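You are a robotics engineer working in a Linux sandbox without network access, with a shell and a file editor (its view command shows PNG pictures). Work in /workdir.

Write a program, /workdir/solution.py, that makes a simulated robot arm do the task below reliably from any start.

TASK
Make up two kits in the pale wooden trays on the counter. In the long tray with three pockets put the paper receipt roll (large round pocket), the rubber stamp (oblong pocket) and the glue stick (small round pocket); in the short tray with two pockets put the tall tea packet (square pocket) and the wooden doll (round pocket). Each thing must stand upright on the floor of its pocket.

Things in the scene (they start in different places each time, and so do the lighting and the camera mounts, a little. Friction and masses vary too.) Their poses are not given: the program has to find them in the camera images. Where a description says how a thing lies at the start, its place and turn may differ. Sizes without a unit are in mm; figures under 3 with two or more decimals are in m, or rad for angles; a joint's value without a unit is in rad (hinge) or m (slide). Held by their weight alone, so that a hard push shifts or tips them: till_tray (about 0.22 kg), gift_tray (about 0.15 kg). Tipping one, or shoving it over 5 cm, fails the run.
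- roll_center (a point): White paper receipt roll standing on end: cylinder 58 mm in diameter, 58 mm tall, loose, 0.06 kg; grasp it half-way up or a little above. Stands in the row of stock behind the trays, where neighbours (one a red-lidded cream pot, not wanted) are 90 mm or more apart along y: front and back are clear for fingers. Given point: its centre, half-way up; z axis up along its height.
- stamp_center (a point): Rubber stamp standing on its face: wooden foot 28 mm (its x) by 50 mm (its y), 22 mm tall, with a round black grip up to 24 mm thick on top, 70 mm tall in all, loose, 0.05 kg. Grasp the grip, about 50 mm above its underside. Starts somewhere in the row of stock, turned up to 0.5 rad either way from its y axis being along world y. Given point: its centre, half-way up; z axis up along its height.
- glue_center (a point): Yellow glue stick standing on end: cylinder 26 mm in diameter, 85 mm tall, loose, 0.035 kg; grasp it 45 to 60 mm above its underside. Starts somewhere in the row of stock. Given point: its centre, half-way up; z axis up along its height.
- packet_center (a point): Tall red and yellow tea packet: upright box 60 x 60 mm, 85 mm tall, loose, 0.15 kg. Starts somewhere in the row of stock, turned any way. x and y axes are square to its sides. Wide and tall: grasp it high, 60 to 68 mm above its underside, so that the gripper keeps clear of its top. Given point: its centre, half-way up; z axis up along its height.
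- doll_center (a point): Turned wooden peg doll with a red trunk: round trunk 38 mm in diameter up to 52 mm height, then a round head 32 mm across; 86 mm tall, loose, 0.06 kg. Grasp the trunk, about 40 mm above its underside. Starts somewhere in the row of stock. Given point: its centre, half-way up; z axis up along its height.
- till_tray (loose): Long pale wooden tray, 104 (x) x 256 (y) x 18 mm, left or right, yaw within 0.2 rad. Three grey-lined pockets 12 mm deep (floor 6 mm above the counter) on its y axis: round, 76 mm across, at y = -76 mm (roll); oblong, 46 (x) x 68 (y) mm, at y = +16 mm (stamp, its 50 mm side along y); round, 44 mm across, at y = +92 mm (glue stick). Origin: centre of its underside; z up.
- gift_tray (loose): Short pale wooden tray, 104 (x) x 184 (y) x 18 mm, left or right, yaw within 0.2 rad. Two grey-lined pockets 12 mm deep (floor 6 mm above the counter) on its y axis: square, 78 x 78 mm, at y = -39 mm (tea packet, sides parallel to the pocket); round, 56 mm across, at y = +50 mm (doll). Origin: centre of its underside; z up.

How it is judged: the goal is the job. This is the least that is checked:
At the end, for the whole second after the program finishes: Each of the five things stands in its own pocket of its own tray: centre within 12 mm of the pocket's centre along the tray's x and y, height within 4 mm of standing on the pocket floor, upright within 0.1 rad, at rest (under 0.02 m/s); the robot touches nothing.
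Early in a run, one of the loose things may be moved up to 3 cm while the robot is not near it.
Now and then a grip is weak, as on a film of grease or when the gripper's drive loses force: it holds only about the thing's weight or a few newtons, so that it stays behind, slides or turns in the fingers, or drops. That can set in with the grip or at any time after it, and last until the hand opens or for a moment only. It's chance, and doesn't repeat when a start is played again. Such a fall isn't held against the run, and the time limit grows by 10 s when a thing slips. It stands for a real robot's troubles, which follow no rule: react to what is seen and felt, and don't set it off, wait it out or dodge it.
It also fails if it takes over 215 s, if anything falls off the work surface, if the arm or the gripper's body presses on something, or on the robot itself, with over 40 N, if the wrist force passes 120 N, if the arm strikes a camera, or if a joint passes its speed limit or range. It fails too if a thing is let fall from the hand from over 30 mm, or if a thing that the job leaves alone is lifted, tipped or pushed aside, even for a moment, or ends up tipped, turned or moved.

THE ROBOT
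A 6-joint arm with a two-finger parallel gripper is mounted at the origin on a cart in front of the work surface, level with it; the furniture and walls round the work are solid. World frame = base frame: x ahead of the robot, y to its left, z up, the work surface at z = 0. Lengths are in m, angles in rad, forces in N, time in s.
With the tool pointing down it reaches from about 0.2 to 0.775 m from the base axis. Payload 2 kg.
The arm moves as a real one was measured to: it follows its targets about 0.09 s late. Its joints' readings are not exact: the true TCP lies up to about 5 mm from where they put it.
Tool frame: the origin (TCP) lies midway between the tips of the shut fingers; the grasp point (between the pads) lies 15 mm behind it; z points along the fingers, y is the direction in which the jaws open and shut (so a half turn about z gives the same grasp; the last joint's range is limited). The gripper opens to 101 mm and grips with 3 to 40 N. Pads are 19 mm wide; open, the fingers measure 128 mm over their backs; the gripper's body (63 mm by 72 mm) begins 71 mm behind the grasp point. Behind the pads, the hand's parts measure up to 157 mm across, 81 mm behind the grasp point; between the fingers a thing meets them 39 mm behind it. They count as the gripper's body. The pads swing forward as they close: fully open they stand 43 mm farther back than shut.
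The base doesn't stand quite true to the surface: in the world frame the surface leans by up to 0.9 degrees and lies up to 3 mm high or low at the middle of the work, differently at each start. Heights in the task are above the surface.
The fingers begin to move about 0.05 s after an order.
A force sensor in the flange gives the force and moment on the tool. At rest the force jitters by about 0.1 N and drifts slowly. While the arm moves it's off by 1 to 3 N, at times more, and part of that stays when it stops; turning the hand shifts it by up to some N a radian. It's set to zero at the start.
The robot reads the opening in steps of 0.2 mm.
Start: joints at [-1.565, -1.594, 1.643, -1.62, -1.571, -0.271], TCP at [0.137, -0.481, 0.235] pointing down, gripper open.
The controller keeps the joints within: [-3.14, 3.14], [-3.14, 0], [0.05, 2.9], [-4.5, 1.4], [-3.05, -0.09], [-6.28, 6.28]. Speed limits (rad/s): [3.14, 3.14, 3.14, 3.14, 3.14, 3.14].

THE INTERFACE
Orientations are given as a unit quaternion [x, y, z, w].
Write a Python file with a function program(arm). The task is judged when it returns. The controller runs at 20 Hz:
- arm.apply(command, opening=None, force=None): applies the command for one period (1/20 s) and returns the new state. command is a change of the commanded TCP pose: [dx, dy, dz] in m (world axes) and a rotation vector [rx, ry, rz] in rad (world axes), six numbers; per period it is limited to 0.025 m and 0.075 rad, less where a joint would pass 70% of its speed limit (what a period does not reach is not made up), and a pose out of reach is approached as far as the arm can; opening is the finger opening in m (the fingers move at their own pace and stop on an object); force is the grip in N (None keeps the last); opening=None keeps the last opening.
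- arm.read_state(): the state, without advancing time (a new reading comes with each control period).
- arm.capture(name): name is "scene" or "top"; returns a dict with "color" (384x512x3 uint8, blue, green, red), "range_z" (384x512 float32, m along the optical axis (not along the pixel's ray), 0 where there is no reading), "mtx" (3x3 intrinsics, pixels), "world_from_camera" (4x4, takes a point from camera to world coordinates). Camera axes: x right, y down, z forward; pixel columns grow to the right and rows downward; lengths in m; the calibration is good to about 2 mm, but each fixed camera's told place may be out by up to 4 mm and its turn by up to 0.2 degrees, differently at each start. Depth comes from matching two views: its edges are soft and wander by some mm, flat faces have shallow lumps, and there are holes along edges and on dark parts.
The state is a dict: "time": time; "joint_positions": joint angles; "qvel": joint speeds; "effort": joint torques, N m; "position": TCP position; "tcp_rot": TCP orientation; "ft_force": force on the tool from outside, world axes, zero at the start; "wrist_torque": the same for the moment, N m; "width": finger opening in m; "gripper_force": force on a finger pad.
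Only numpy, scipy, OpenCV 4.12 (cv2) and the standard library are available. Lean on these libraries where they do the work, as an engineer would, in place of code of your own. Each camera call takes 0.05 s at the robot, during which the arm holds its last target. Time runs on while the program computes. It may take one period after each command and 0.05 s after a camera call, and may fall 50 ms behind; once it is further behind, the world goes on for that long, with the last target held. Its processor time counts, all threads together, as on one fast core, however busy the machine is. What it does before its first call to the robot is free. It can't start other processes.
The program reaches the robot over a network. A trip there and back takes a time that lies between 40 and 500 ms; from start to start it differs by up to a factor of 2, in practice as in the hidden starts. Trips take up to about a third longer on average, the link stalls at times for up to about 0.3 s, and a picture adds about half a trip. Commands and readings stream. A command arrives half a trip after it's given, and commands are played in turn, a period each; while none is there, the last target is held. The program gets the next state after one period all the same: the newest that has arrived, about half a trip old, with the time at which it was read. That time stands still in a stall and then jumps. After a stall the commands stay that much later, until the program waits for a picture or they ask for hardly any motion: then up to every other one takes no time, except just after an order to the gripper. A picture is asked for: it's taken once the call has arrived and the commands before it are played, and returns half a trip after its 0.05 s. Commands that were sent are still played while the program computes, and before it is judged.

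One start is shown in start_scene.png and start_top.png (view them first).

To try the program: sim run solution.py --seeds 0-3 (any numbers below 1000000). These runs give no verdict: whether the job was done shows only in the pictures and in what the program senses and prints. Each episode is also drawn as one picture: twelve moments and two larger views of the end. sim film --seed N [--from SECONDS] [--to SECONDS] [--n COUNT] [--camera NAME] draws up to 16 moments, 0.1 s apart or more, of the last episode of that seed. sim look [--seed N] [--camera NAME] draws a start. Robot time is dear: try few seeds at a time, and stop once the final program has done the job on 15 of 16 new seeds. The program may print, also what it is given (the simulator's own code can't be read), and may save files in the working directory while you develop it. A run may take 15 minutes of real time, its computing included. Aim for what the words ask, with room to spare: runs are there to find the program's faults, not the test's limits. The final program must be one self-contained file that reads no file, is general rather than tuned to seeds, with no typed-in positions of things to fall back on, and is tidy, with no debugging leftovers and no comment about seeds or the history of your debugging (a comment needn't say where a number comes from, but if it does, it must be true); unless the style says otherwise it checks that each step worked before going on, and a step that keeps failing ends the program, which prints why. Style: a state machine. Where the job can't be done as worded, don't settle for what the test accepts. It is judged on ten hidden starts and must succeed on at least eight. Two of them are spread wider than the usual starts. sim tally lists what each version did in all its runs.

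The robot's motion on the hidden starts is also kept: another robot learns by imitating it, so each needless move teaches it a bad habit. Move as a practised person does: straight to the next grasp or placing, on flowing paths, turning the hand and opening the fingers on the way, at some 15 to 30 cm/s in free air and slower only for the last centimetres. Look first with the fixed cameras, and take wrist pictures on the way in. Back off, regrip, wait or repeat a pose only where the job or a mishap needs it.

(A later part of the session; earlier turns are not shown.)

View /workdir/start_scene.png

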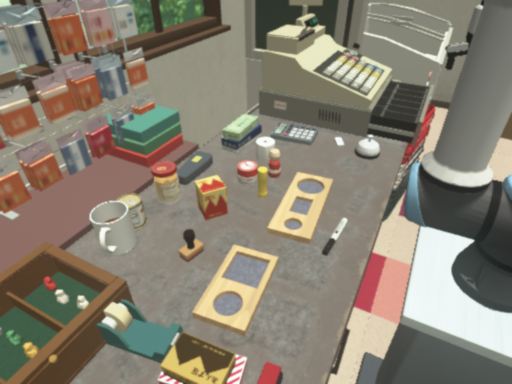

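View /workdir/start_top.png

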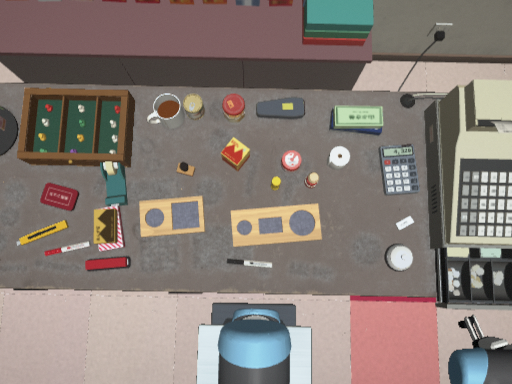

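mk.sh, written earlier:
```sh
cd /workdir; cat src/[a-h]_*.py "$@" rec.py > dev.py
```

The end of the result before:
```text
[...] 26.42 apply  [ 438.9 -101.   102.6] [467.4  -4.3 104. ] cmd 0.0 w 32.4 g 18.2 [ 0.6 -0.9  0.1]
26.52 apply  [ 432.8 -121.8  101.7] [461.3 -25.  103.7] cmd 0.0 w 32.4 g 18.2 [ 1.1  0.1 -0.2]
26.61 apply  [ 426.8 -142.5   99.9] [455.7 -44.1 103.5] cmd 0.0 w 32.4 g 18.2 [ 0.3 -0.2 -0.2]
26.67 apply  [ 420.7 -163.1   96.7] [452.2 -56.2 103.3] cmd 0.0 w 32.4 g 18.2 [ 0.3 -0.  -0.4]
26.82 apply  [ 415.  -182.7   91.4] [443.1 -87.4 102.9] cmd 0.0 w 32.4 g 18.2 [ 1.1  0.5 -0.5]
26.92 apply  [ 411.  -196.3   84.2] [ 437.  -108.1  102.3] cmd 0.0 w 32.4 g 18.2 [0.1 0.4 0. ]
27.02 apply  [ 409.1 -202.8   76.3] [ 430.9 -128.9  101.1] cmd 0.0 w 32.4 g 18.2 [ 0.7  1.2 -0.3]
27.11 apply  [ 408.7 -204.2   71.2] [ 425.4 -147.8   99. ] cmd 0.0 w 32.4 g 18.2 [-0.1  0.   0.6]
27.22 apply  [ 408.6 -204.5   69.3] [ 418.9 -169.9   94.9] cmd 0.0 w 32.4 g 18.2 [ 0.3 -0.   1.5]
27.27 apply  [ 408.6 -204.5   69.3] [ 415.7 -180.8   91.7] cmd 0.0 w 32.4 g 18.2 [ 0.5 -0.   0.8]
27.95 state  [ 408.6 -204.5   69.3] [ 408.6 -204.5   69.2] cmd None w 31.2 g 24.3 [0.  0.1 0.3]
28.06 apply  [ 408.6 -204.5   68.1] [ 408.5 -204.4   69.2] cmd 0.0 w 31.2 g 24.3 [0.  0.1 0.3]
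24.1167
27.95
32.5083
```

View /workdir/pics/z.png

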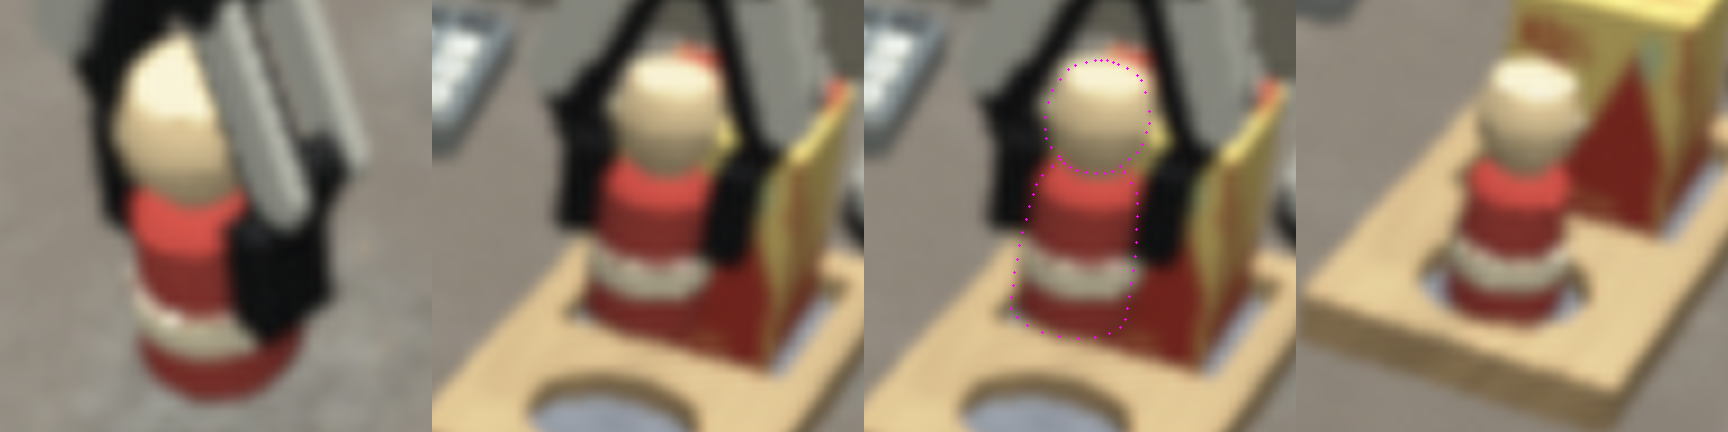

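```bash
cd /workdir; python3 - <<'E'
from dv import *
for f in sorted(glob.glob('data/r*.pkl')):
    log=Replay(f).log; segs=[];cur=[]
    for e in log:
        s=e[1]
        if s['gripper_force']>1: cur.append((s['width']*1000,s['gripper_force']))
        elif cur: segs.append(np.array(cur));cur=[]
    print(f[5:],' | '.join('w%.0f %+.1f %+.1f g%.0f %+.1f %+.1f'%(a[4,0],a[4:-2,0].min()-a[4,0],a[4:-2,0].max()-a[4,0],a[4,1],a[4:-2,1].min()-a[4,1],a[4:-2,1].max()-a[4,1]) for a in segs if len(a)>25))
E
```

```text
r26572300.pkl w57 +0.0 +0.0 g21 -0.2 +0.5 | w23 +0.0 +0.5 g17 -12.4 +0.0 | w25 +0.0 +0.0 g18 -0.1 +0.0 | w60 +0.0 +0.0 g25 -0.3 +0.0 | w32 -0.2 +0.0 g18 -0.0 +0.0
r26963079.pkl w60 +0.0 +0.0 g23 -0.4 +0.0 | w57 +0.0 +0.0 g21 -0.1 +0.2
r27138414.pkl w57 +0.0 +0.0 g20 -0.0 +0.7 | w23 -0.2 +0.0 g17 +0.0 +0.4 | w25 +0.0 +0.0 g18 -0.1 +0.0 | w32 +0.0 +0.0 g18 -0.1 +0.2 | w60 +0.0 +0.0 g23 -0.5 +0.0
r27141555.pkl w57 +0.0 +0.0 g21 -0.1 +0.3 | w23 +0.0 +0.0 g17 +0.0 +0.6 | w61 +0.0 +0.0 g20 +0.0 +1.4 | w32 -0.2 +0.0 g18 -0.0 +0.6 | w25 +0.0 +0.0 g18 -0.1 +0.0
r27164850.pkl w60 +0.0 +0.0 g23 -0.4 +0.0 | w25 +0.0 +0.0 g18 -0.1 +0.0 | w33 -0.2 +0.0 g18 -0.2 +0.5 | w23 +0.0 +0.0 g17 +0.0 +0.3 | w57 +0.0 +0.0 g22 -0.3 +0.0
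r27703233.pkl w60 +0.0 +0.0 g23 -0.3 +0.0 | w60 +0.0 +0.0 g23 -0.3 +0.0 | w25 +0.0 +0.0 g18 -0.1 +0.0 | w25 +0.0 +0.0 g20 -0.1 +0.0 | w23 +0.0 +0.0 g17 +0.0 +0.5
r29745222.pkl w57 +0.0 +0.0 g21 -0.2 +0.0 | w22 +0.0 +0.0 g17 +0.0 +0.6 | w25 +0.0 +0.0 g18 -0.1 +0.0 | w60 +0.0 +0.0 g22 -0.3 +0.0 | w32 +0.0 +0.0 g19 -0.4 +0.0
r29745917.pkl w60 +0.0 +0.0 g24 -0.3 +0.0 | w25 +0.0 +0.0 g18 -0.1 +0.0 | w32 +0.0 +0.0 g19 -0.4 +0.0 | w23 +0.0 +0.0 g17 +0.0 +0.4 | w57 +0.0 +0.0 g22 -0.3 +0.0
r29755432.pkl w25 +0.0 +0.0 g18 -0.1 +0.0 | w57 +0.0 +0.0 g21 -0.1 +0.0 | w23 +0.0 +0.0 g17 +0.0 +0.4 | w32 +0.0 +0.0 g18 -0.1 +0.0 | w60 +0.0 +0.0 g23 -0.4 +0.0
r29770853.pkl w60 +0.0 +0.0 g23 -0.3 +0.0 | w25 +0.0 +0.0 g18 -0.1 +0.0 | w33 -1.4 +0.0 g18 -0.0 +6.3 | w57 +0.0 +0.0 g21 -0.2 +0.0 | w23 +0.0 +0.0 g17 -0.0 +0.3
```

```bash
cd /workdir; python3 - <<'E'
from ed import *
sub('e_world.py',
('''"""The pose of the held thing, and whether it still sits between the pads as it was gripped."""''',
 '''"""The pose of the held thing, and how much lower than that its underside may really be."""'''),
('''            log("in hand hidden")
            return expected, False''','''            log("in hand hidden")
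            return expected, UNSURE'''),
("                return loose.pose, False","                return loose.pose, UNSURE if loose.quality > CLEAR else UNKNOWN"),
("            return expected, False\n        return firm.pose if stereo else pose_of(-shift[2] * UP) @ firm.pose, True",
 "            return expected, UNKNOWN\n        return (firm.pose if stereo else pose_of(-shift[2] * UP) @ firm.pose), 0.0"),
("AMPLE = 6 * CELL  # the largest clearance that is told apart\n","AMPLE = 6 * CELL  # the largest clearance that is told apart\nUNSURE, UNKNOWN = 15 * MM, 1.0  # degrees of doubt about the height of a held thing\n"))
sub('d_robot.py',
("def timed(path, top_speed, first_speed, last_speed):\n    \"\"\"Positions, rotations and share of the path done for each period, slow near either end.\"\"\"",
 "def timed(path, top_speed, first_speed, last_speed, creep):\n    \"\"\"Position, rotation and share done for each period: slow at the ends, creeping over the last length.\"\"\""),
("    limit[[0, -1]] = 0\n","    limit[done[-1] - done < creep] = CREEP_SPEED\n    limit[[0, -1]] = 0\n"),
("first_speed=0.08, last_speed=0.04, opening=None, alarm=lambda: False):","first_speed=0.08, last_speed=0.04, creep=0.0,\n               opening=None, alarm=lambda: False):"),
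("first_speed, last_speed)):","first_speed, last_speed, creep)):"),
("np.minimum(np.sqrt(2 * ACCELERATION / (bend + 1e-6)).clip(0.05), top_speed)","np.sqrt(2 * ACCELERATION / (bend + 1e-6)).clip(0.05, top_speed)"))
sub('g_job.py',
("        self.held_width = 0.0\n","        self.held_width = self.held_force = 0.0\n"),
("        self.doubtful = False  # whether the thing may have shifted in the fingers\n","        self.doubt = 0.0  # how far the thing may have slid down unseen\n"),
("        self.regripped = self.doubtful = False\n","        self.regripped, self.doubt = False, 0.0\n"),
('''        robot = self.robot
        if robot.pad_force > 1 and robot.width > 5 * MM:
''','''        """Feel the fingers: note any sign of a slip, and tell whether they are closing on nothing."""
        robot = self.robot
        if abs(robot.width - self.held_width) > 0.6 * MM or abs(robot.pad_force - self.held_force) > 3:
            self.doubt = max(self.doubt, UNSURE)
        if robot.pad_force > 1 and robot.width > 5 * MM:
'''),
("        self.held, self.held_width, self.last_felt = inverse(robot.tool) @ pose, robot.width, robot.tool\n","        self.held, self.last_felt = inverse(robot.tool) @ pose, robot.tool\n"),
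("        robot.hold()\n        if robot.pad_force < GRIP_FORCE / 2","        robot.hold()\n        self.held_width, self.held_force = robot.width, robot.pad_force\n        if robot.pad_force < 0.6 * GRIP_FORCE"),
('''        pose, as_gripped = world.in_hand(self.name, views)''','''        pose, doubt = world.in_hand(self.name, views)'''),
('''        if not as_gripped or abs(robot.width - self.held_width) > 3 * MM:
            print(f"the {self.name} may have shifted in the fingers: lowering it gently")
            self.doubtful = True
''','''        self.doubt = UNKNOWN if abs(robot.width - self.held_width) > 3 * MM else max(self.doubt, doubt)
        if self.doubt:
            print(f"the {self.name} may have shifted in the fingers: feeling for the floor")
'''),
("self.bump_alarm(3 if self.doubtful else 6)","self.bump_alarm(4 if self.doubt else 6)"),
('''        speed = CREEP_SPEED if self.doubtful else CARRY_SPEED
        if robot.follow(descent(robot.tool, end), speed, last_speed=0.02, alarm=alarm):''','''        if robot.follow(descent(robot.tool, end), CARRY_SPEED, last_speed=0.02, creep=self.doubt, alarm=alarm):'''),
("self.plan.into_pocket and not self.doubtful:","self.plan.into_pocket and self.doubt < UNKNOWN:"),
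("            self.doubtful = True\n            return self.aim","            self.doubt = UNKNOWN\n            return self.aim"),
("        if self.doubtful:\n","        if self.doubt == UNKNOWN:\n"),
("self.held_width, self.doubtful = robot.width, True","self.held_width, self.doubt = robot.width, UNKNOWN"))
s=open('drop.py').read()
s=s.replace("f=_rng.uniform(.2,.85);","f=0 if _rng.random()<.3 else _rng.uniform(.15,.9); _W['k']=16 if f==0 else int(_rng.choice([3,6]));").replace("-4<=_W['n']<0","-_W.get('k',4)<=_W['n']<0").replace("print('DROP',self.name,round(f,2))","print('DROP',self.name,round(f,2),_W['k'])")
open('drop.py','w').write(s)
E
grep -n doubtful src/g_job.py; sh mk.sh drop.py; sim run dev.py --seeds 6-8
```

```text
seed 6: ran (119.91 s, 4.38 s of it while the program computed)
  peaks (forces smoothed over 0.04 s; joint_speed as a share of its limit): {'wrist_N': 5.19, 'joint_speed': 0.5}
  printed:
    plan roll [-0.    -0.    -0.262] [ 0.    -0.    -0.262] 0.058 0.092 True
    == reach roll 0.95
    == grip roll 5.2
    DROP roll 0.84 6
    == aim roll 7.45
    in hand roll q0.24 s24 at [ 445. -217.   42.] ax [-0.  0.  1.] yaw -0.06 d [-5.9  1.8 -1.6] r [-0.  0. -0.] 1
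      slid q0.86 s59 at [ 445. -218.   11.] ax [-0.  0.  1.] yaw -0.06 d [ -6.4   1.6 -33. ] r [-0.  0. -0.] swung q0.87 s60 at [ 445. -221.   10.] ax [0.01 0.05 1.  ] yaw -0.06 d [ -6.5  -2.1 -33.6] r [-0.05  0.01 -0.  ]
    the roll may have shifted in the fingers: feeling for the floor
    lowered [] [ 1.443 -1.247  0.442] 0.048 0.0
    == slipped roll 8.84
    the roll has slipped out of the hand
    == recover roll 10.43
    found roll q0.88 s133 at [ 446. -226.    6.] ax [0. 0. 1.] yaw 0.16
    plan doll [-0.  0.  0.] [-0. -0. -0.] 0.034 0.068 True
    == reach doll 13.56
    == grip doll 16.67
    DROP doll 0.79 3
    == aim doll 20.73
    == slipped doll 21.58
    the doll has slipped out of the hand
    == recover doll 22.59
      ends q0.87 s130 at [351. 233.  21.] ax [ 0.07 -0.98  0.19] yaw -1.36 q0.45 s82 at [355. 154.  24.] ax [-0.04  0.98  0.18] yaw 2.56
    found doll q0.87 s130 at [351. 233.  21.] ax [ 0.07 -0.98  0.19] yaw -1.36
    plan doll [0.676 0.053 0.078] [-0.696  0.053 -0.077] 0.034 0.068 True
    == reach doll 25.78
    == grip doll 29.51
    == aim doll 32.77
    in hand doll q0.51 s22 at [350. 286.  54.] ax [-0.  0.  1.] yaw -1.62 d [-1.6 -1.1 -0.2] r [-0.  0. -0.] 1
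      slid q0.60 s12 at [351. 288.  30.] ax [-0.  0.  1.] yaw -1.62 d [ -1.3   0.1 -25. ] r [ 0.  0. -0.] swung q0.80 s13 at [353. 293.  29.] ax [-0.01 -0.12  0.99] yaw -1.62 d [  1.2   5.2 -25.6] r [ 0.12 -0.01  0.  ]
    the doll may have shifted in the fingers: feeling for the floor
    lowered [] [ 0.46  -2.101 -1.566] 0.027 16.306
    == release doll 36.27
    plan stamp [ 0. -0. -0.] [-0.    -0.    -0.287] 0.024 0.058 True
    == reach stamp 37.0
    == grip stamp 38.79
    track doll q0.76 s42 at [348. 289.   6.] ax [-0.  0.  1.] yaw -1.70 d [-4.2  1.3  0. ] r [ 0.   -0.   -0.07] [1.]
    DROP stamp 0 16
    == slipped stamp 41.52
    the stamp has slipped out of the hand
    plan packet [ 0.    -0.     0.918] [-0.    -0.     0.191] 0.06 0.094 True
    == reach packet 42.48
    == grip packet 44.36
    DROP packet 0.37 6
    == slipped packet 47.65
    the packet has slipped out of the hand
    == recover packet 49.26
    found packet q0.87 s189 at [547. -26.  -0.] ax [-0. -0.  1.] yaw -0.80
    plan packet [ 0.    -0.     0.769] [-0.   -0.    0.19] 0.06 0.094 True
    == reach packet 52.5
    == grip packet 54.93
    == aim packet 58.07
    in hand packet q0.87 s71 at [368. 201.  43.] ax [-0.  0.  1.] yaw -1.39 d [-0.5  0.9 -0.9] r [-0.   -0.   -0.01] 1
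    lowered [] [ 0.201  0.436 -1.541] 0.06 22.06
    == release packet 60.03
    plan stamp [ 0.    -0.     0.262] [-0.    -0.     0.004] 0.024 0.058 True
    == reach stamp 60.7
    == grip stamp 62.27
    == aim stamp 65.4
    in hand stamp q0.75 s70 at [ 450. -127.   39.] ax [-0.  0.  1.] yaw -0.00 d [-1.9 -0.  -0.2] r [-0.  0.  0.] 1
    lowered [] [ 0.827 -0.312 -0.03 ] 0.023 17.66
    == release stamp 67.3
    plan glue [-0. -0.  0.] [-0. -0. -0.] 0.026 0.06 True
    == reach glue 68.02
    == grip glue 70.04
    DROP glue 0.84 6
    == aim glue 73.03
    == slipped glue 73.87
    the glue has slipped out of the hand
    == recover glue 74.82
      ends q0.89 s126 at [422. -53.  38.] ax [-0.96 -0.09 -0.28] yaw 0.87 q0.86 s115 at [341. -60.  15.] ax [0.96 0.08 0.27] yaw 0.17
    found glue q0.89 s126 at [422. -53.  38.] ax [-0.96 -0.09 -0.28] yaw 0.87
    plan glue [-0.006  0.068 -1.478] [-0.336 -0.093  0.271] 0.026 0.06 False
    == reach glue 77.78
    == grip glue 81.85
    lowered [] [-0.339 -0.017 -0.509] 0.025 19.48
    == release glue 86.86
    plan glue [0.673 0.187 0.271] [-0.873 -0.011  0.012] 0.026 0.06 True
    == reach glue 87.58
    track glue q0.79 s44 at [406. 113.  23.] ax [ 0.27 -0.96 -0.  ] yaw -2.87 d [-2.7 12.1 -0. ] r [0. 0. 0.] [0.897]
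    == reach glue 90.11
    == grip glue 90.91
    == aim glue 94.56
    in hand glue q0.01 s37 at [444. -44.  60.] ax [-0.  0.  1.] yaw -1.82 d [-7.8  7.6  6.7] r [-0.  0.  0.] 2
      slid q0.04 s40 at [445. -44.  73.] ax [-0.  0.  1.] yaw -1.82 d [-6.6  7.6 19.7] r [0. 0. 0.] swung q0.29 s34 at [451. -80.  64.] ax [-0.03  0.46  0.89] yaw -1.81 d [ -0.1 -28.7  10.4] r [-0.48 -0.02  0.04]
    the glue may have shifted in the fingers: feeling for the floor
    lowered [] [ 0.754 -2.323 -1.486] 0.024 17.741
    == release glue 100.91
    == recover glue 101.62
      ends q0.91 s126 at [450. -31.  34.] ax [-0.05  0.97 -0.26] yaw -1.93 q0.88 s137 at [445.  51.  11.] ax [ 0.05 -0.96  0.27] yaw -1.84
    found glue q0.91 s126 at [450. -31.  34.] ax [-0.05  0.97 -0.26] yaw -1.93
    plan glue [-0.781 -0.042  0.054] [1.046 0.059 0.057] 0.026 0.06 True
    == reach glue 104.85
    == grip glue 108.59
    in grip glue q0.00 s0 at [451. -30.  34.] ax [-0.07  0.96 -0.26] yaw -1.91 d [0. 0. 0.] r [0. 0. 0.]
    == aim glue 112.52
    in hand glue q0.90 s95 at [449. -47.  57.] ax [-0.  0.  1.] yaw 1.74 d [-1.9  4.7  3.6] r [-0.  0.  0.] 2
    lowered [] [ 0.395 -0.277  3.149] 0.025 19.146
    == release glue 115.33
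    == finish glue 116.05
    end packet [-0.066  0.378] 0.85 roll [-4.112 -6.922] 0.89 doll [-4.901  2.273] 0.82 glue [-0.78 -2.32] 0.87 stamp [ 0.106 -1.858] 0.79
    both kits are made up
    LOG data/r30553728.pkl
seed 7: ran (75.09 s, 2.95 s of it while the program computed)
  peaks (forces smoothed over 0.04 s; joint_speed as a share of its limit): {'wrist_N': 5.26, 'joint_speed': 0.29}
  printed:
    plan doll [0. 0. 0.] [ 0. -0.  0.] 0.034 0.068 True
    == reach doll 0.63
    track doll q0.79 s54 at [628.  78.  -0.] ax [ 0. -0.  1.] yaw -0.01 d [22.8  8.5  0. ] r [ 0.  0. -0.] [1.]
    == reach doll 4.86
    == grip doll 5.84
    DROP doll 0.41 6
    == slipped doll 8.33
    the doll has slipped out of the hand
    == recover doll 9.22
    found doll q0.80 s89 at [536. 145.  -0.] ax [ 0. -0.  1.] yaw 0.06
    plan packet [ 0.   -0.   -0.21] [-0.    -0.    -0.117] 0.06 0.094 True
    == reach packet 12.11
    == grip packet 14.56
    weak grip on the packet: gripping again
    == grip packet 15.84
    DROP packet 0 16
    == slipped packet 17.8
    the packet has slipped out of the hand
    track packet q0.62 s47 at [598. -42.   0.] ax [ 0. -0.  1.] yaw -0.39 d [-14.6   5.5  -0. ] r [ 0.    0.   -0.18] [0.624]
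    == recover packet 19.14
    found packet q0.83 s192 at [595. -39.   0.] ax [-0. -0.  1.] yaw -0.16
    plan packet [ 0.    -0.    -0.162] [-0.    -0.    -0.118] 0.06 0.094 True
    == reach packet 21.82
    == grip packet 24.37
    weak grip on the packet: gripping again
    == grip packet 25.57
    == aim packet 28.16
    in hand packet q0.84 s80 at [359. 174.  43.] ax [-0.  0.  1.] yaw -0.12 d [ 0.5  0.9 -0.3] r [0. 0. 0.] 1
    lowered [] [-0.423 -0.541 -0.878] 0.06 22.194
    == release packet 29.72
    plan doll [0. 0. 0.] [-0. -0. -0.] 0.034 0.068 True
    == reach doll 30.18
    == grip doll 31.89
    weak grip on the doll: gripping again
    == grip doll 33.12
    == aim doll 35.43
    in hand doll q0.80 s37 at [369. 263.  54.] ax [-0.  0.  1.] yaw 0.06 d [ 0.3  1.5 -0.8] r [-0.  0. -0.] 1
    lowered [] [ 0.285 -1.225 -0.251] 0.033 18.299
    == release doll 37.07
    plan roll [-0. -0. -0.] [-0. -0. -0.] 0.058 0.092 True
    == reach roll 37.52
    == grip roll 39.45
    DROP roll 0 16
    == slipped roll 41.7
    the roll has slipped out of the hand
    plan roll [-0.  0.  0.] [-0. -0. -0.] 0.058 0.092 True
    == reach roll 42.92
    == grip roll 44.35
    == aim roll 48.12
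    in hand roll q0.84 s50 at [ 400. -191.   44.] ax [-0.  0.  1.] yaw 0.10 d [-1.9 -0.4  0.3] r [-0.  0.  0.] 1
    lowered [] [ 0.032 -0.379 -0.252] 0.057 21.106
    == release roll 49.63
    plan glue [-0. -0. -0.] [-0. -0. -0.] 0.026 0.06 True
    == reach glue 50.09
    == grip glue 51.67
    track roll q0.84 s68 at [ 403. -194.    6.] ax [-0.  0.  1.] yaw 0.05 d [ 0.8 -3.7 -0. ] r [-0.   -0.   -0.04] [1.]
    DROP glue 0.19 6
    == slipped glue 53.59
    the glue has slipped out of the hand
    track glue q0.86 s22 at [ 518. -183.    0.] ax [-0. -0.  1.] yaw -0.01 d [ 3.1  3.4 -0. ] r [ 0.   -0.    0.04] [0.61]
    plan glue [ 0. -0. -0.] [-0. -0. -0.] 0.026 0.06 True
    == reach glue 54.34
    == grip glue 55.62
    == aim glue 58.07
    in hand glue q0.88 s46 at [420. -22.  52.] ax [-0.  0.  1.] yaw -0.01 d [ 1.4  1.3 -1.8] r [-0. -0. -0.] 1
    lowered [] [ 0.339 -0.847 -0.199] 0.025 17.736
    == release glue 59.7
    plan stamp [-0.    -0.     0.262] [-0.    -0.    -0.219] 0.024 0.058 True
    == reach stamp 60.17
    == grip stamp 62.41
    DROP stamp 0 16
    == slipped stamp 64.77
    the stamp has slipped out of the hand
    plan stamp [-0.     0.     0.262] [-0.    -0.    -0.218] 0.024 0.058 True
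    == reach stamp 65.53
    == grip stamp 67.02
    == aim stamp 69.71
    in hand stamp q0.68 s54 at [412. -99.  39.] ax [-0.  0.  1.] yaw -0.10 d [ 1.1 -0.1 -0.1] r [-0. -0.  0.] 1
      slid q0.69 s55 at [412. -99.  39.] ax [-0.  0.  1.] yaw -0.10 d [ 1.2 -0.2 -0.2] r [-0. -0.  0.] swung q0.68 s55 at [412. -98.  40.] ax [-0. -0.  1.] yaw -0.10 d [1.  0.4 0.2] r [ 0. -0.  0.]
    lowered [] [ 0.083 -1.104 -0.547] 0.023 17.641
    == release stamp 71.32
    == finish stamp 71.76
    end packet [-0.849  0.978] 0.85 roll [ 1.185 -3.706] 0.87 doll [-0.302 -0.21 ] 0.84 glue [-1.946  3.999] 0.82 stamp [0.626 0.413] 0.78
    both kits are made up
    LOG data/r30311374.pkl
seed 8: ran (90.97 s, 5.95 s of it while the program computed)
  peaks (forces smoothed over 0.04 s; joint_speed as a share of its limit): {'wrist_N': 35.62, 'joint_speed': 0.61}
  printed:
    plan doll [ 0. -0.  0.] [ 0. -0. -0.] 0.034 0.068 True
    == reach doll 0.88
    track till tray q0.82 s180 at [ 452. -128.    0.] ax [-0.  0.  1.] yaw 0.05 d [16.7  5.2 -0. ] r [-0. -0.  0.] [1.]
    == grip doll 5.42
    DROP doll 0.26 3
    == slipped doll 7.7
    the doll has slipped out of the hand
    == recover doll 8.67
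      ends q0.91 s126 at [530. -71.  16.] ax [-0.06  1.    0.06] yaw 0.26 q0.33 s93 at [523.  10.  32.] ax [ 0.08 -0.96 -0.26] yaw 0.81
    found doll q0.91 s126 at [530. -71.  16.] ax [-0.06  1.    0.06] yaw 0.26
    plan doll [0.059 0.003 1.628] [-0. -0. -0.] 0.086 0.101 False
    == reach doll 11.83
    == grip doll 16.17
    lowered [] [-1.002  0.854 -0.962] 0.085 31.142
    == release doll 21.6
    plan doll [-0.     0.698  1.571] [-0.872 -0.026  0.03 ] 0.034 0.068 True
    == reach doll 22.1
    track doll q0.71 s54 at [ 550. -139.   24.] ax [ 1.   -0.05  0.  ] yaw -1.62 d [-5.2 11.  -0. ] r [-0.   -0.   -0.05] [0.948]
    == reach doll 25.38
    == grip doll 26.27
    in grip doll q0.69 s35 at [ 551. -130.   24.] ax [ 1.   -0.09  0.  ] yaw -1.66 d [ 0.4  9.  -0. ] r [-0.   -0.   -0.04]
    == aim doll 30.43
    in hand doll q0.30 s27 at [485. 189.  56.] ax [-0.  0.  1.] yaw -1.88 d [-4.5 -4.2  1.4] r [ 0. -0. -0.] 2
      slid q0.25 s26 at [486. 192.  59.] ax [-0.  0.  1.] yaw -1.88 d [-4.3 -1.5  4.2] r [ 0. -0. -0.] swung q0.53 s65 at [488. 213.  74.] ax [-0.03 -0.56  0.83] yaw -1.97 d [-1.5 19.6 19.4] r [ 0.6  -0.02 -0.03]
    the doll may have shifted in the fingers: feeling for the floor
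    lowered [0.016] [3.726 6.191 4.135] 0.034 17.766
    == release doll 44.55
    track roll q0.81 s58 at [ 617. -250.   -0.] ax [-0.  0.  1.] yaw -0.15 d [ 2.3 -2.8  0. ] r [ 0.   -0.   -0.04] [1.]
    == recover doll 45.18
      ends q0.91 s123 at [484. 172.  21.] ax [0.08 0.97 0.22] yaw 0.62 q0.36 s87 at [489. 249.  42.] ax [ 0.   -0.94 -0.35] yaw 1.20
    found doll q0.91 s123 at [484. 172.  21.] ax [0.08 0.97 0.22] yaw 0.62
    plan doll [-0.647  0.054 -0.083] [0.695 0.065 0.093] 0.034 0.068 True
    == reach doll 48.5
    track roll q0.71 s44 at [ 615. -247.   -0.] ax [-0.  0.  1.] yaw -0.17 d [-1.5  3.3  0. ] r [-0.   -0.   -0.02] [1.]
    track stamp q0.34 s24 at [640. -55.  -0.] ax [-0.  0.  1.] yaw 0.33 d [-0.1  1.3 -0. ] r [-0.   -0.    0.07] [0.519]
    == grip doll 52.64
    == aim doll 55.76
    in hand doll q0.79 s73 at [491. 193.  62.] ax [-0.  0.  1.] yaw 1.41 d [ 0.6 -0.3  7.2] r [-0.  0. -0.] 2
    lowered [] [-0.625  0.283 -2.625] 0.031 18.924
    == release doll 58.14
    track roll q0.81 s62 at [ 616. -250.   -0.] ax [-0.  0.  1.] yaw -0.09 d [ 1.3 -3.4  0. ] r [ 0.   -0.    0.08] [1.]
    plan glue [-0.    -0.    -0.262] [-0. -0. -0.] 0.026 0.06 True
    == reach glue 58.7
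    == grip glue 60.62
    track roll q0.71 s44 at [ 615. -247.   -0.] ax [-0.  0.  1.] yaw -0.11 d [-1.5  3.3  0. ] r [-0.   -0.   -0.02] [1.]
    track doll q0.80 s53 at [488. 189.   6.] ax [-0.  0.  1.] yaw 1.24 d [-2.3 -4.2  0. ] r [ 0.   -0.   -0.17] [1.]
    DROP glue 0 16
    == slipped glue 63.0
    the glue has slipped out of the hand
    plan roll [-0. -0. -0.] [-0. -0. -0.] 0.058 0.092 True
    == reach roll 63.87
    == grip roll 65.52
    DROP roll 0.31 6
    == slipped roll 67.7
    the roll has slipped out of the hand
    track roll q0.68 s40 at [ 597. -230.   -0.] ax [-0.  0.  1.] yaw -0.18 d [-14.6  17.    0. ] r [-0.   -0.   -0.07] [1.]
    plan roll [-0. -0. -0.] [-0. -0. -0.] 0.058 0.092 True
    == reach roll 69.19
    == grip roll 70.42
    gripped 0.057 9.266 [-1.015  1.323  0.833]
    weak grip on the roll: gripping again
    == grip roll 71.75
    == aim roll 73.74
    in hand roll q0.85 s48 at [ 455. -203.   43.] ax [-0.  0.  1.] yaw -0.18 d [ 0.3  0.5 -0.6] r [-0.  0. -0.] 1
    lowered [] [-0.832  1.326 -0.28 ] 0.057 21.123
    == release roll 75.47
    plan stamp [-0. -0.  0.] [-0.    -0.    -0.216] 0.024 0.058 True
    == reach stamp 76.03
    == grip stamp 77.83
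    DROP stamp 0.44 3
    == slipped stamp 80.07
    the stamp has slipped out of the hand
    == recover stamp 80.94
    found stamp q0.44 s83 at [ 595. -105.   23.] ax [ 0.81 -0.57 -0.16] yaw 3.12
    track stamp q0.00 s33 at [588. -74.  44.] ax [-0.  0.  1.] yaw 0.12 d [-0.7 -2.6 -0. ] r [-0.   0.  -0.1] [1. 1.]
    found stamp q0.44 s92 at [ 595. -105.   20.] ax [ 0.81 -0.57 -0.13] yaw 2.76
    track stamp q0.00 s35 at [587. -74.  44.] ax [-0.  0.  1.] yaw 0.13 d [-0.9 -3.  -0. ] r [-0.    0.   -0.08] [1. 1.]
    found stamp q0.34 s68 at [ 593. -107.   26.] ax [ 0.83 -0.53 -0.17] yaw 1.46
    track stamp q0.00 s33 at [587. -74.  44.] ax [-0.  0.  1.] yaw 0.12 d [-1.  -2.7 -0. ] r [-0.    0.   -0.09] [1. 1.]
    stopped: cannot find: stamp
    LOG data/r30455549.pkl
seed 6 drawn, picture: /workdir/pics/film_42_6.png
seed 7 drawn, picture: /workdir/pics/film_42_7.png
seed 8 drawn, picture: /workdir/pics/film_42_8.png
3 run
```

```bash
cd /workdir && ls && wc -l src/* && cat src/a_head.py src/b_models.py src/c_vision.py
```

```bash
cd /workdir && cat src/d_robot.py src/e_world.py
```

```bash
cd /workdir && cat src/f_plan.py src/g_job.py; cat mk.sh drop.py dv.py ed.py
```

```text
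base.py
data
dev.py
drop.py
dv.py
ed.py
grab.py
mk.sh
pics
pl.py
rec.py
src
start_scene.png
start_top.png
t1.py
t10.py
t11.py
t2.py
t3.py
t4.py
t5.py
t6.py
t7.py
t8.py
t9.py
t_col.py
v.py
v2.py
   76 src/a_head.py
  150 src/b_models.py
  255 src/c_vision.py
  205 src/d_robot.py
  252 src/e_world.py
  166 src/f_plan.py
  308 src/g_job.py
   15 src/h_log.py
 1427 total
"""Make up two kits: stand five things in the pockets of two wooden trays.

Seeing:   shape models are searched for in colour and depth, then fitted to colour edges.
Planning: grasps and arcs are checked against a height map of the counter.
Acting:   a state machine (class Job) picks, carries, places and checks each thing.

Poses are 4x4 matrices in the counter frame, whose plane z = 0 is the measured surface.
"""
from collections import Counter, namedtuple
from functools import cache, cached_property
from itertools import combinations, permutations

import cv2
import numpy as np
from scipy import ndimage
from scipy.spatial import ConvexHull
from scipy.spatial.transform import Rotation, Slerp

MM = 1e-3
PERIOD = 0.05
UP = np.array([0.0, 0.0, 1.0])
WORK_LOW, WORK_HIGH = np.array([0.22, -0.50]), np.array([0.78, 0.50])  # where things are sought
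TRAY_HEIGHT, POCKET_FLOOR = 18 * MM, 6 * MM


class Stuck(Exception):
    """The job cannot go on; the message says why."""


# ------------------------------------------------------------------ poses

def pose_of(position=(0, 0, 0), rotvec=(0, 0, 0)):
    pose = np.eye(4)
    pose[:3, :3] = cv2.Rodrigues(np.asarray(rotvec, float))[0]
    pose[:3, 3] = position
    return pose


def moved(pose, points):
    return points @ pose[:3, :3].T + pose[:3, 3]


def about(pivot, rotvec):
    """The motion that turns about a point."""
    return pose_of(pivot, rotvec) @ pose_of(-np.asarray(pivot))


def turn_between(a, b):
    """Rotation vector, in the common frame, that turns pose a into pose b."""
    return Rotation.from_matrix(b[:3, :3] @ a[:3, :3].T).as_rotvec()


def yaw_of(pose):
    return np.arctan2(pose[1, 0], pose[0, 0])


def tilt_of(pose):
    return np.arccos(np.clip(pose[2, 2], -1, 1))


def lean_of(direction):
    """Rotation vector of the least turn from straight up to the direction."""
    return unit(np.cross(UP, direction)) * np.arccos(np.clip(direction[2], -1, 1))


def unit(vectors):
    return vectors / np.maximum(np.linalg.norm(vectors, axis=-1, keepdims=True), 1e-12)


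def lattice(*axes):
    return np.stack(np.meshgrid(*axes, indexing="ij"), -1).reshape(-1, len(axes))


inverse = np.linalg.inv
norm = np.linalg.norm

# ------------------------------------------------------------------ shape models

RED, YELLOW, WOOD, PALE, WHITE, GREY, BLACK = (1 << bit for bit in range(7))


def block(size_x, size_y, bottom, top):
    return lattice([-size_x / 2, size_x / 2], [-size_y / 2, size_y / 2], [bottom, top]) * MM


def turned(*profile):
    """Corners of a convex body of revolution, from (radius, height) pairs in mm."""
    angles = np.linspace(0, 2 * np.pi, 20, endpoint=False)
    return np.array([(r * np.cos(a), r * np.sin(a), z) for r, z in profile for a in angles]) * MM


def ball(radius, height):
    return turned(*[(radius * np.cos(a), height + radius * np.sin(a)) for a in np.linspace(-1.3, 1.3, 7)])


def along(start, end, spacing):
    count = max(1, round(norm(end - start) / spacing))
    return start + (np.arange(count)[:, None] + 0.5) / count * (end - start)


class Solid:
    """A union of convex parts, each given by its corners."""

    def __init__(self, parts):
        self.corners = np.vstack(parts)
        self.centre = (self.corners.min(0) + self.corners.max(0)) / 2
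        self.radius = norm(self.corners - self.centre, axis=1).max()
        self.hulls = [ConvexHull(corners) for corners in parts]
        self.reliefs = list(parts)  # corner sets that are drawn in turn onto a height map
        self.faces = [np.unique(hull.equations.round(6), axis=0) for hull in self.hulls]

    def hides(self, points, eye):
        """Which points this shape covers as seen from the eye, all in its own frame."""
        rays = unit(eye - points)
        starts = points + 1.5 * MM * rays
        hidden = np.zeros(len(points), bool)
        if np.all(norm(np.cross(self.centre - points, rays), axis=1) > self.radius):
            return hidden
        for faces in self.faces:
            slope = rays @ faces[:, :3].T
            reach = -(starts @ faces[:, :3].T + faces[:, 3]) / np.where(slope == 0, 1e-12, slope)
            enter = np.where(slope < 0, reach, 0).max(1).clip(0)
            hidden |= enter < np.where(slope >= 0, reach, np.inf).min(1)
        return hidden

    def distance(self, points):
        """Roughly how far outside the shape each point lies."""
        return np.min([(points @ f[:, :3].T + f[:, 3]).max(1) for f in self.faces], axis=0)


class Shape(Solid):
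    """A solid to look for, its parts given as (corners, colours it may show); origin on the underside.

    bands: (bottom, top, colours) of stripes round its sides.
    edges: rows of (point, direction, normal that must face the eye, normal that must not).
    skin, normals, paint: samples of the surface.
    """

    def __init__(self, *parts, bands=(), spacing=5 * MM):
        super().__init__([corners for corners, _ in parts])
        self.height = self.corners[:, 2].max()
        edges, skin, normals, paint = [], [], [], []
        random = np.random.default_rng(0)
        for hull, (corners, colours) in zip(self.hulls, parts):
            edges += self.edges_of(hull, spacing)
            triangles = corners[hull.simplices]
            area = norm(np.cross(*(triangles[:, 1:] - triangles[:, :1]).swapaxes(0, 1)), axis=1) / 2
            count = int(np.clip(area.sum() / spacing ** 2, 60, 300))
            chosen = np.searchsorted(np.cumsum(area), (np.arange(count) + 0.5) / count * area.sum())
            skin.append(np.einsum("nk,nkj->nj", random.dirichlet([1, 1, 1], count), triangles[chosen]))
            normals.append(hull.equations[chosen, :3])
            paint.append(np.full(count, colours, np.uint8))
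        self.edges = np.array(edges)
        self.skin, self.normals, self.paint = np.vstack(skin), np.vstack(normals), np.concatenate(paint)
        for bottom, top, colours in bands:
            self.paint[(self.skin[:, 2] > bottom * MM) & (self.skin[:, 2] < top * MM)] = colours

    @staticmethod
    def edges_of(hull, spacing):
        edges = []
        for face, neighbours in enumerate(hull.neighbors):
            for opposite, other in enumerate(neighbours):
                front, back = hull.equations[[face, other], :3]
                if front @ back > 0.9999:
                    continue
                start, end = hull.points[np.delete(hull.simplices[face], opposite)]
                crease = front @ back < 0.3 and face < other
                for point in along(start, end, spacing):
                    edges.append((point, unit(end - start), front, back))
                    if crease:
                        edges.append((point, unit(end - start), front, -back))
        return edges


class TrayShape(Shape):
    """A wooden slab with pockets, each given as (y, outline of its rim)."""

    def __init__(self, length, *pockets):
        super().__init__((block(104, length, 0, TRAY_HEIGHT / MM), WOOD | PALE | YELLOW), spacing=8 * MM)
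        self.skin = lattice(np.arange(-45, 46, 10), np.arange(5 - length / 2, length / 2, 10), [0]) * MM
        self.skin[:, 2] = TRAY_HEIGHT
        self.normals = np.tile(UP, (len(self.skin), 1))
        self.paint = np.full(len(self.skin), self.paint[0])
        edges = list(self.edges)
        for y, outline in pockets:
            hull = ConvexHull(outline[:, :2] + [0, y * MM])
            self.reliefs.append(outline + [0, y * MM, POCKET_FLOOR])
            inside = (self.skin[:, :2] @ hull.equations[:, :2].T + hull.equations[:, 2]).max(1) < 0
            self.paint[inside] = GREY
            for (start, end), (nx, ny, _) in zip(hull.points[hull.simplices], hull.equations):
                wall, direction = np.array([-nx, -ny, 0]), unit(np.r_[end - start, 0])
                for point in along(start, end, 8 * MM):
                    edges.append((np.r_[point, TRAY_HEIGHT], direction, UP, wall))
                    edges.append((np.r_[point, POCKET_FLOOR], direction, wall, -UP))
        self.edges = np.array(edges)

    def hides(self, points, eye):
        return np.zeros(len(points), bool)


TRAYS = {
    "till tray": TrayShape(256, (-76, turned((38, 0))), (16, block(46, 68, 0, 0)), (92, turned((22, 0)))),
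    "gift tray": TrayShape(184, (-39, block(78, 78, 0, 0)), (50, turned((28, 0)))),
}

# width, grasp_height: where the pads hold it upright.  symmetry: how many yaws fit its pocket (0: all).
Thing = namedtuple("Thing", "shape tray pocket_y width grasp_height symmetry")
THINGS = {
    "packet": Thing(Shape((block(58.5, 58.5, 1.5, 85), RED | YELLOW | WOOD),
                          bands=[(2, 20, RED), (68, 84, YELLOW | WOOD)]),
                    "gift tray", -39 * MM, 60 * MM, 65 * MM, 4),
    "roll": Thing(Shape((turned((29.5, 1), (29.5, 58)), WHITE | GREY)),
                  "till tray", -76 * MM, 58 * MM, 38 * MM, 0),
    "doll": Thing(Shape((turned((18, 2.5), (18, 16), (17.5, 26), (15.5, 44), (10, 52)), RED),
                        (turned((9, 55), (14.5, 62), (15.5, 70), (14.5, 76), (11.5, 82), (6, 85.5)), PALE | WOOD),
                        bands=[(12, 30, RED | PALE | WOOD | GREY)]),
                  "gift tray", 50 * MM, 34 * MM, 41 * MM, 0),
    "glue": Thing(Shape((turned((12.5, 0.5), (12.5, 9), (10, 12)), YELLOW), (turned((11, 1), (11, 70)), YELLOW),
                        (turned((10, 51), (12.5, 55), (12.5, 84)), YELLOW)),
                  "till tray", 92 * MM, 26 * MM, 54 * MM, 0),
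    "stamp": Thing(Shape((block(27.5, 48.5, 1.5, 21), WOOD | RED), (turned((7, 21), (6.5, 48)), BLACK),
                         (ball(12.3, 57), BLACK)),
                   "till tray", 16 * MM, 24 * MM, 53 * MM, 2),
}
SHAPES = TRAYS | {name: thing.shape for name, thing in THINGS.items()}

# ------------------------------------------------------------------ seeing

Fit = namedtuple("Fit", "pose quality support")  # support: number of edge points found

COUNTER_TINT = np.array([0.93, 1.0, 1.08])  # blue, green, red of the counter under neutral light
ON_SURFACE = np.array([0.03, 0.03, 1e-5, 1e-5, 1e-5, 0.3])  # spreads of position and turn for a fit
ANYHOW = np.array([0.02, 0.02, 0.008, 0.3, 0.3, 0.3])
STANDING = 0.6  # a thing tilted more than this counts as lying
GONE, GOOD, CLEAR, SURE = 0.4, 0.52, 0.63, 0.72  # qualities of a fit


def in_work_area(points):
    return np.all((points[..., :2] > WORK_LOW) & (points[..., :2] < WORK_HIGH), axis=-1)


class Camera:
    """A fixed camera, levelled and white-balanced on the counter in its first picture."""

    def __init__(self, picture):
        self.matrix = np.asarray(picture["mtx"], float)
        self.told = told = np.asarray(picture["world_from_camera"], float)
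        rows, columns = np.indices(picture["range_z"].shape)
        self.rays = (np.dstack([columns, rows, np.ones_like(rows)]) @ inverse(self.matrix).T).astype(np.float32)

        points = moved(told, self.rays[::2, ::2] * picture["range_z"][::2, ::2, None])
        flat = in_work_area(points) & (np.abs(points[..., 2]) < 20 * MM)
        points, colours = points[flat], picture["color"][::2, ::2][flat]
        middle = np.r_[(WORK_LOW + WORK_HIGH) / 2, 0]
        design = np.c_[points[:, :2] - middle[:2], np.ones(len(points))]
        on_plane = np.ones(len(points), bool)
        for tolerance in np.array([10, 7, 5, 4, 4, 4]) * MM:
            slope_x, slope_y, height = plane = np.linalg.lstsq(design[on_plane], points[on_plane, 2])[0]
            on_plane = np.abs(points[:, 2] - design @ plane) < tolerance
        self.pose = about(middle, (-slope_y, slope_x, 0)) @ pose_of(-height * UP) @ told
        self.gain = (COUNTER_TINT / np.median(colours[on_plane], axis=0)).astype(np.float32)


class View:
    """One picture, with its pixels sorted into colours."""

    def __init__(self, camera, picture):
        self.camera = camera
        self.depth = np.where(picture["range_z"] > 0, picture["range_z"], np.float32(9))
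        self.nearest = cv2.erode(self.depth, np.ones((5, 5), np.uint8))
        blue, green, red = (c * g + np.float32(0.01) for c, g in zip(cv2.split(picture["color"]), camera.gain))
        warm, cool = red / green, blue / green
        self.paint = np.zeros(green.shape, np.uint8)
        for colour, pixels in (
                (RED, (warm > 2) | (warm > 1.45) & (cool > 0.7)),
                (YELLOW, (cool < np.where(warm < 1.2, 0.72, 0.56)) & (warm < 1.45) & (green > 0.4)),
                (WOOD, (cool > 0.5) & (cool < 0.86) & (warm > 1.04) & (warm < 1.6) & (green > 0.65)),
                (PALE, (cool > 0.65) & (cool < 0.97) & (warm > 0.96) & (warm < 1.2) & (green > 1.15)),
                (WHITE, (cool > 0.82) & (warm < 1.15) & (green > 1.4)),
                (GREY, (cool > 0.8) & (warm < 1.15) & (green > 0.7)),
                (BLACK, (warm < 1.35) & (green < 0.65))):
            self.paint |= pixels * np.uint8(colour)
        self.tones = cv2.merge([green, 2 * (red - green), 2 * (green - blue)])

    @property
    def eye(self):
        return self.camera.pose[:3, 3]

    @cached_property
    def points(self):
        return cv2.transform(self.camera.rays * self.depth[..., None], self.camera.pose[:3])

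    @cached_property
    def contrast(self):
        """Edge strength from 0 to 1, widened so that a coarse search cannot step over it."""
        steps = cv2.morphologyEx(self.tones, cv2.MORPH_GRADIENT, np.ones((3, 3), np.uint8))
        return np.minimum(cv2.transform(steps, np.ones((1, 3))) / 0.6, 1)

    def project(self, points):
        local = moved(self.camera.matrix @ inverse(self.camera.pose)[:3], points)
        return local[..., :2] / local[..., 2:], local[..., 2]

    def lookup(self, points):
        """Index into the flattened picture and depth of each point."""
        pixels, depth = self.project(points)
        rows, columns = self.depth.shape
        u, v = np.rint(np.moveaxis(pixels, -1, 0)).astype(int)
        return v.clip(0, rows - 1) * columns + u.clip(0, columns - 1), depth

    def in_sight(self, points, bodies):
        """Which points none of the bodies, given as (shape, pose), hides."""
        clear = np.ones(len(points), bool)
        for shape, pose in bodies:
            back = inverse(pose)
            clear &= ~shape.hides(moved(back, points), moved(back, self.eye))
        return clear

    def outline(self, shape, pose, blockers=()):
        """Points and directions of the edges that the shape would show."""
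        point, direction, front, back = shape.edges.swapaxes(0, 1)
        sight = moved(inverse(pose), self.eye) - point
        shown = (np.sum(front * sight, 1) > 0) & (np.sum(back * sight, 1) <= 0)
        points, directions = moved(pose, point[shown]), direction[shown] @ pose[:3, :3].T
        clear = self.in_sight(points, [(shape, pose), *blockers])
        return points[clear], directions[clear]

    def skin(self, shape, pose, blockers=()):
        """Points and colours of the surface that the shape would show, evenly spread in the picture."""
        facing = np.sum(unit(moved(inverse(pose), self.eye) - shape.skin) * shape.normals, 1)
        shown = facing > np.random.default_rng(0).uniform(0.15, 0.8, len(facing))
        points = moved(pose, shape.skin[shown])
        clear = self.in_sight(points, [(shape, pose), *blockers])
        return points[clear], shape.paint[shown][clear]

    def agreement(self, points, paint):
        """Along the last axis: how many points show their colour and depth, and how many are in sight."""
        index, depth = self.lookup(points)
        seen = self.depth.flat[index] > np.maximum(depth.min(-1, keepdims=True, initial=9), depth - 0.05) - 25 * MM
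        right = (self.paint.flat[index] & paint > 0) & (self.nearest.flat[index] < depth + 12 * MM)
        return np.sum(right & seen, -1), np.sum(seen, -1)

    def share_in_sight(self, shape, pose, blockers):
        seen = self.agreement(*self.skin(shape, pose, blockers))[1]
        return seen / max(len(self.skin(shape, pose)[0]), 1)

    def edge_offsets(self, points, directions, window):
        """For each edge point in sight: pixels to the picture's edge, its weight, and pixels per metre."""
        index, depth = self.lookup(points)
        seen = self.nearest.flat[index] > depth - 45 * MM
        points, directions, depth = points[seen], directions[seen], depth[seen]
        if not len(points):
            return points, np.zeros(0), np.zeros(0), points
        pixels = self.project(points)[0]
        slopes = (self.project(points[:, None] + 0.1 * MM * np.eye(3))[0] - pixels[:, None]) / (0.1 * MM)
        across = unit(np.einsum("nk,nkj->nj", directions, slopes))[:, ::-1] * [1, -1]
        steps = np.arange(-8, 8.1, 0.5)
        line = (pixels[:, None] + steps[:, None] * across[:, None]).astype(np.float32)
        tones = cv2.remap(self.tones, line, None, cv2.INTER_CUBIC)
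        change = norm(tones[:, 4:] - tones[:, :-4], axis=2)
        before, peak, after = change[:, :-2], change[:, 1:-1], change[:, 2:]
        strength = np.where((peak >= before) & (peak > after), np.clip((peak - 0.06) / 0.3, 0, 1), 0)
        offset = steps[3:-3] + 0.25 * (after - before) / np.maximum(2 * peak - before - after, 1e-6)
        weight = strength * np.exp(-0.5 * (np.clip(offset, -9, 9) / window) ** 2)
        best = np.arange(len(points)), weight.argmax(1)
        return points, offset[best].clip(-9, 9), weight[best], np.einsum("nkj,nj->nk", slopes, across)


def fit(shape, start, views, spread=ON_SURFACE, blockers=(), frame=None, windows=(3, 2.5, 2, 1.5, 1, 1)):
    """Draw the shape's edges onto those in the pictures.

    spread says how far it may shift along and turn about the axes of frame (default: at its centre).
    """
    frame = pose_of(moved(start, shape.centre)) if frame is None else frame
    change, pose = np.zeros(6), start
    for step, window in enumerate(windows):
        if step % 2 == 0:
            outlines, outlined = [view.outline(shape, pose, blockers) for view in views], pose
        since = pose @ inverse(outlined)
        found = [view.edge_offsets(moved(since, points), directions, window)
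                 for view, (points, directions) in zip(views, outlines)]
        points, offset, weight, slopes = (np.concatenate(column) for column in zip(*found))
        slopes = slopes @ frame[:3, :3]
        jacobian = np.c_[slopes, np.cross(moved(inverse(frame), points) - change[:3], slopes)]
        change += np.linalg.solve(jacobian.T * weight @ jacobian + np.diag(spread ** -2.0),
                                  jacobian.T @ (weight * offset) - change / spread ** 2)
        pose = frame @ pose_of(change[:3], change[3:]) @ inverse(frame) @ start
    right, seen = np.sum([view.agreement(*view.skin(shape, pose, blockers)) for view in views], axis=0)
    return Fit(pose, right / (seen + 2) * np.sqrt(weight.sum() / (len(weight) + 2)), weight.sum())


def scan(shape, poses, shifts, views, keep):
    """Try each pose at each shift; return the best few that lie apart."""
    scores = []
    for pose in poses:
        right = seen = contrast = 0
        for view in views:
            points, paint = view.skin(shape, pose)
            stride = len(points) // 50 + 1
            counts = view.agreement(points[::stride] + shifts[:, None], paint[::stride])
            right, seen = right + counts[0], seen + counts[1]
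            rim = view.outline(shape, pose)[0]
            index = view.lookup(rim[::len(rim) // 30 + 1] + shifts[:, None])[0]
            contrast = contrast + view.contrast.flat[index].mean(1)
        scores.append(right / (seen + 8) * (contrast / len(views) + 0.3))
    scores, best = np.array(scores), []
    turns = Rotation.from_matrix([pose[:3, :3] for pose in poses])
    for _ in range(keep):
        which, where = np.unravel_index(scores.argmax(), scores.shape)
        best.append((scores[which, where], pose_of(shifts[where]) @ poses[which]))
        alike = (turns * turns[which].inv()).magnitude() < 0.7
        scores[np.ix_(alike, norm(shifts - shifts[where], axis=1) < 20 * MM)] = 0
    return best


def standing_poses(name):
    if name in TRAYS:
        yaws = np.arange(-0.4, 0.41, 0.1)
    else:
        symmetry = THINGS[name].symmetry
        yaws = np.arange(-np.pi / symmetry, np.pi / symmetry, np.pi / 12) if symmetry else [0]
    return [pose_of(rotvec=yaw * UP) for yaw in yaws]


def laid_down(shape, yaw, spin=0.0):
    """The shape tipped over at the origin, its top pointing along the yaw."""
    pose = pose_of(rotvec=yaw * UP) @ pose_of(rotvec=(0, np.pi / 2, 0)) @ pose_of(-shape.centre, spin * UP)
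    return pose_of(-moved(pose, shape.corners)[:, 2].min() * UP) @ pose


def search(name, poses, views, allowed, spread=ON_SURFACE, blockers=(), scan_views=None):
    """Fits of the poses, all equally high, anywhere on the counter where allowed(points) says."""
    shape, scan_views = SHAPES[name], scan_views or views
    height = moved(poses[0], shape.corners)[:, 2].max()
    colours = np.bitwise_or.reduce(shape.paint) & (255 - GREY)
    spots = np.vstack([view.points[(view.paint & colours > 0) & (view.points[..., 2] < height + 15 * MM)
                                   & (view.points[..., 2] > max(height - 30 * MM, 5 * MM))] for view in scan_views])
    spots = spots[in_work_area(spots)]
    spots = spots[allowed(spots)]
    cell = 8 * MM if name in TRAYS else 5 * MM
    grid = np.zeros(np.rint((WORK_HIGH - WORK_LOW) / cell).astype(int) + 1, np.uint8)
    grid[tuple(np.rint((spots[:, :2] - WORK_LOW) / cell).astype(int).T)] = 1
    grid = ndimage.binary_fill_holes(cv2.morphologyEx(grid, cv2.MORPH_CLOSE, np.ones((3, 3), np.uint8)))
    if name in TRAYS:
        grid = ndimage.binary_erosion(grid, iterations=4)
    elif tilt_of(poses[0]) > 0:
        grid = ndimage.binary_dilation(grid, iterations=2)
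    places = np.c_[np.argwhere(grid) * cell + WORK_LOW, np.zeros(grid.sum())]
    if not len(places):
        return []
    middle = np.median(places, axis=0)
    starts = scan(shape, [pose_of(middle) @ pose for pose in poses], places - middle, scan_views, keep=4)
    fits = [fit(shape, start, views, spread, blockers) for score, start in starts if score >= 0.7 * starts[0][0]]
    return [found._replace(quality=found.quality * min(1, found.support / 60)) for found in fits]


def cap_is_on_top(pose, views):
    """Whether a glue stick at this pose looks thicker towards its top, as its cap is, than towards its foot."""
    axis, excess = pose[:3, 2], 0
    for view in views:
        side = unit(np.cross(axis, view.eye - pose[:3, 3]))
        for outward in (side, -side):
            edges = []
            for heights in (np.arange(60, 70, 2), np.arange(16, 26, 2)):
                points = moved(pose, np.outer(heights * MM, UP)) + 12 * MM * outward
                _, offset, weight, slopes = view.edge_offsets(points, np.tile(axis, (len(points), 1)), 1.5)
                if weight.sum() > 1:
                    edges.append(np.average(offset / (slopes @ outward), weights=weight))
            if len(edges) == 2:
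                excess += np.clip(edges[0] - edges[1], -2 * MM, 2 * MM)
    return excess > 0


def simplest(plain, other):
    """The plainer explanation, unless the other fits clearly better."""
    return other if other.quality > plain.quality + 0.05 else plain


def best_of(fits):
    return max(fits, key=lambda found: found.quality, default=Fit(None, 0, 0))
```

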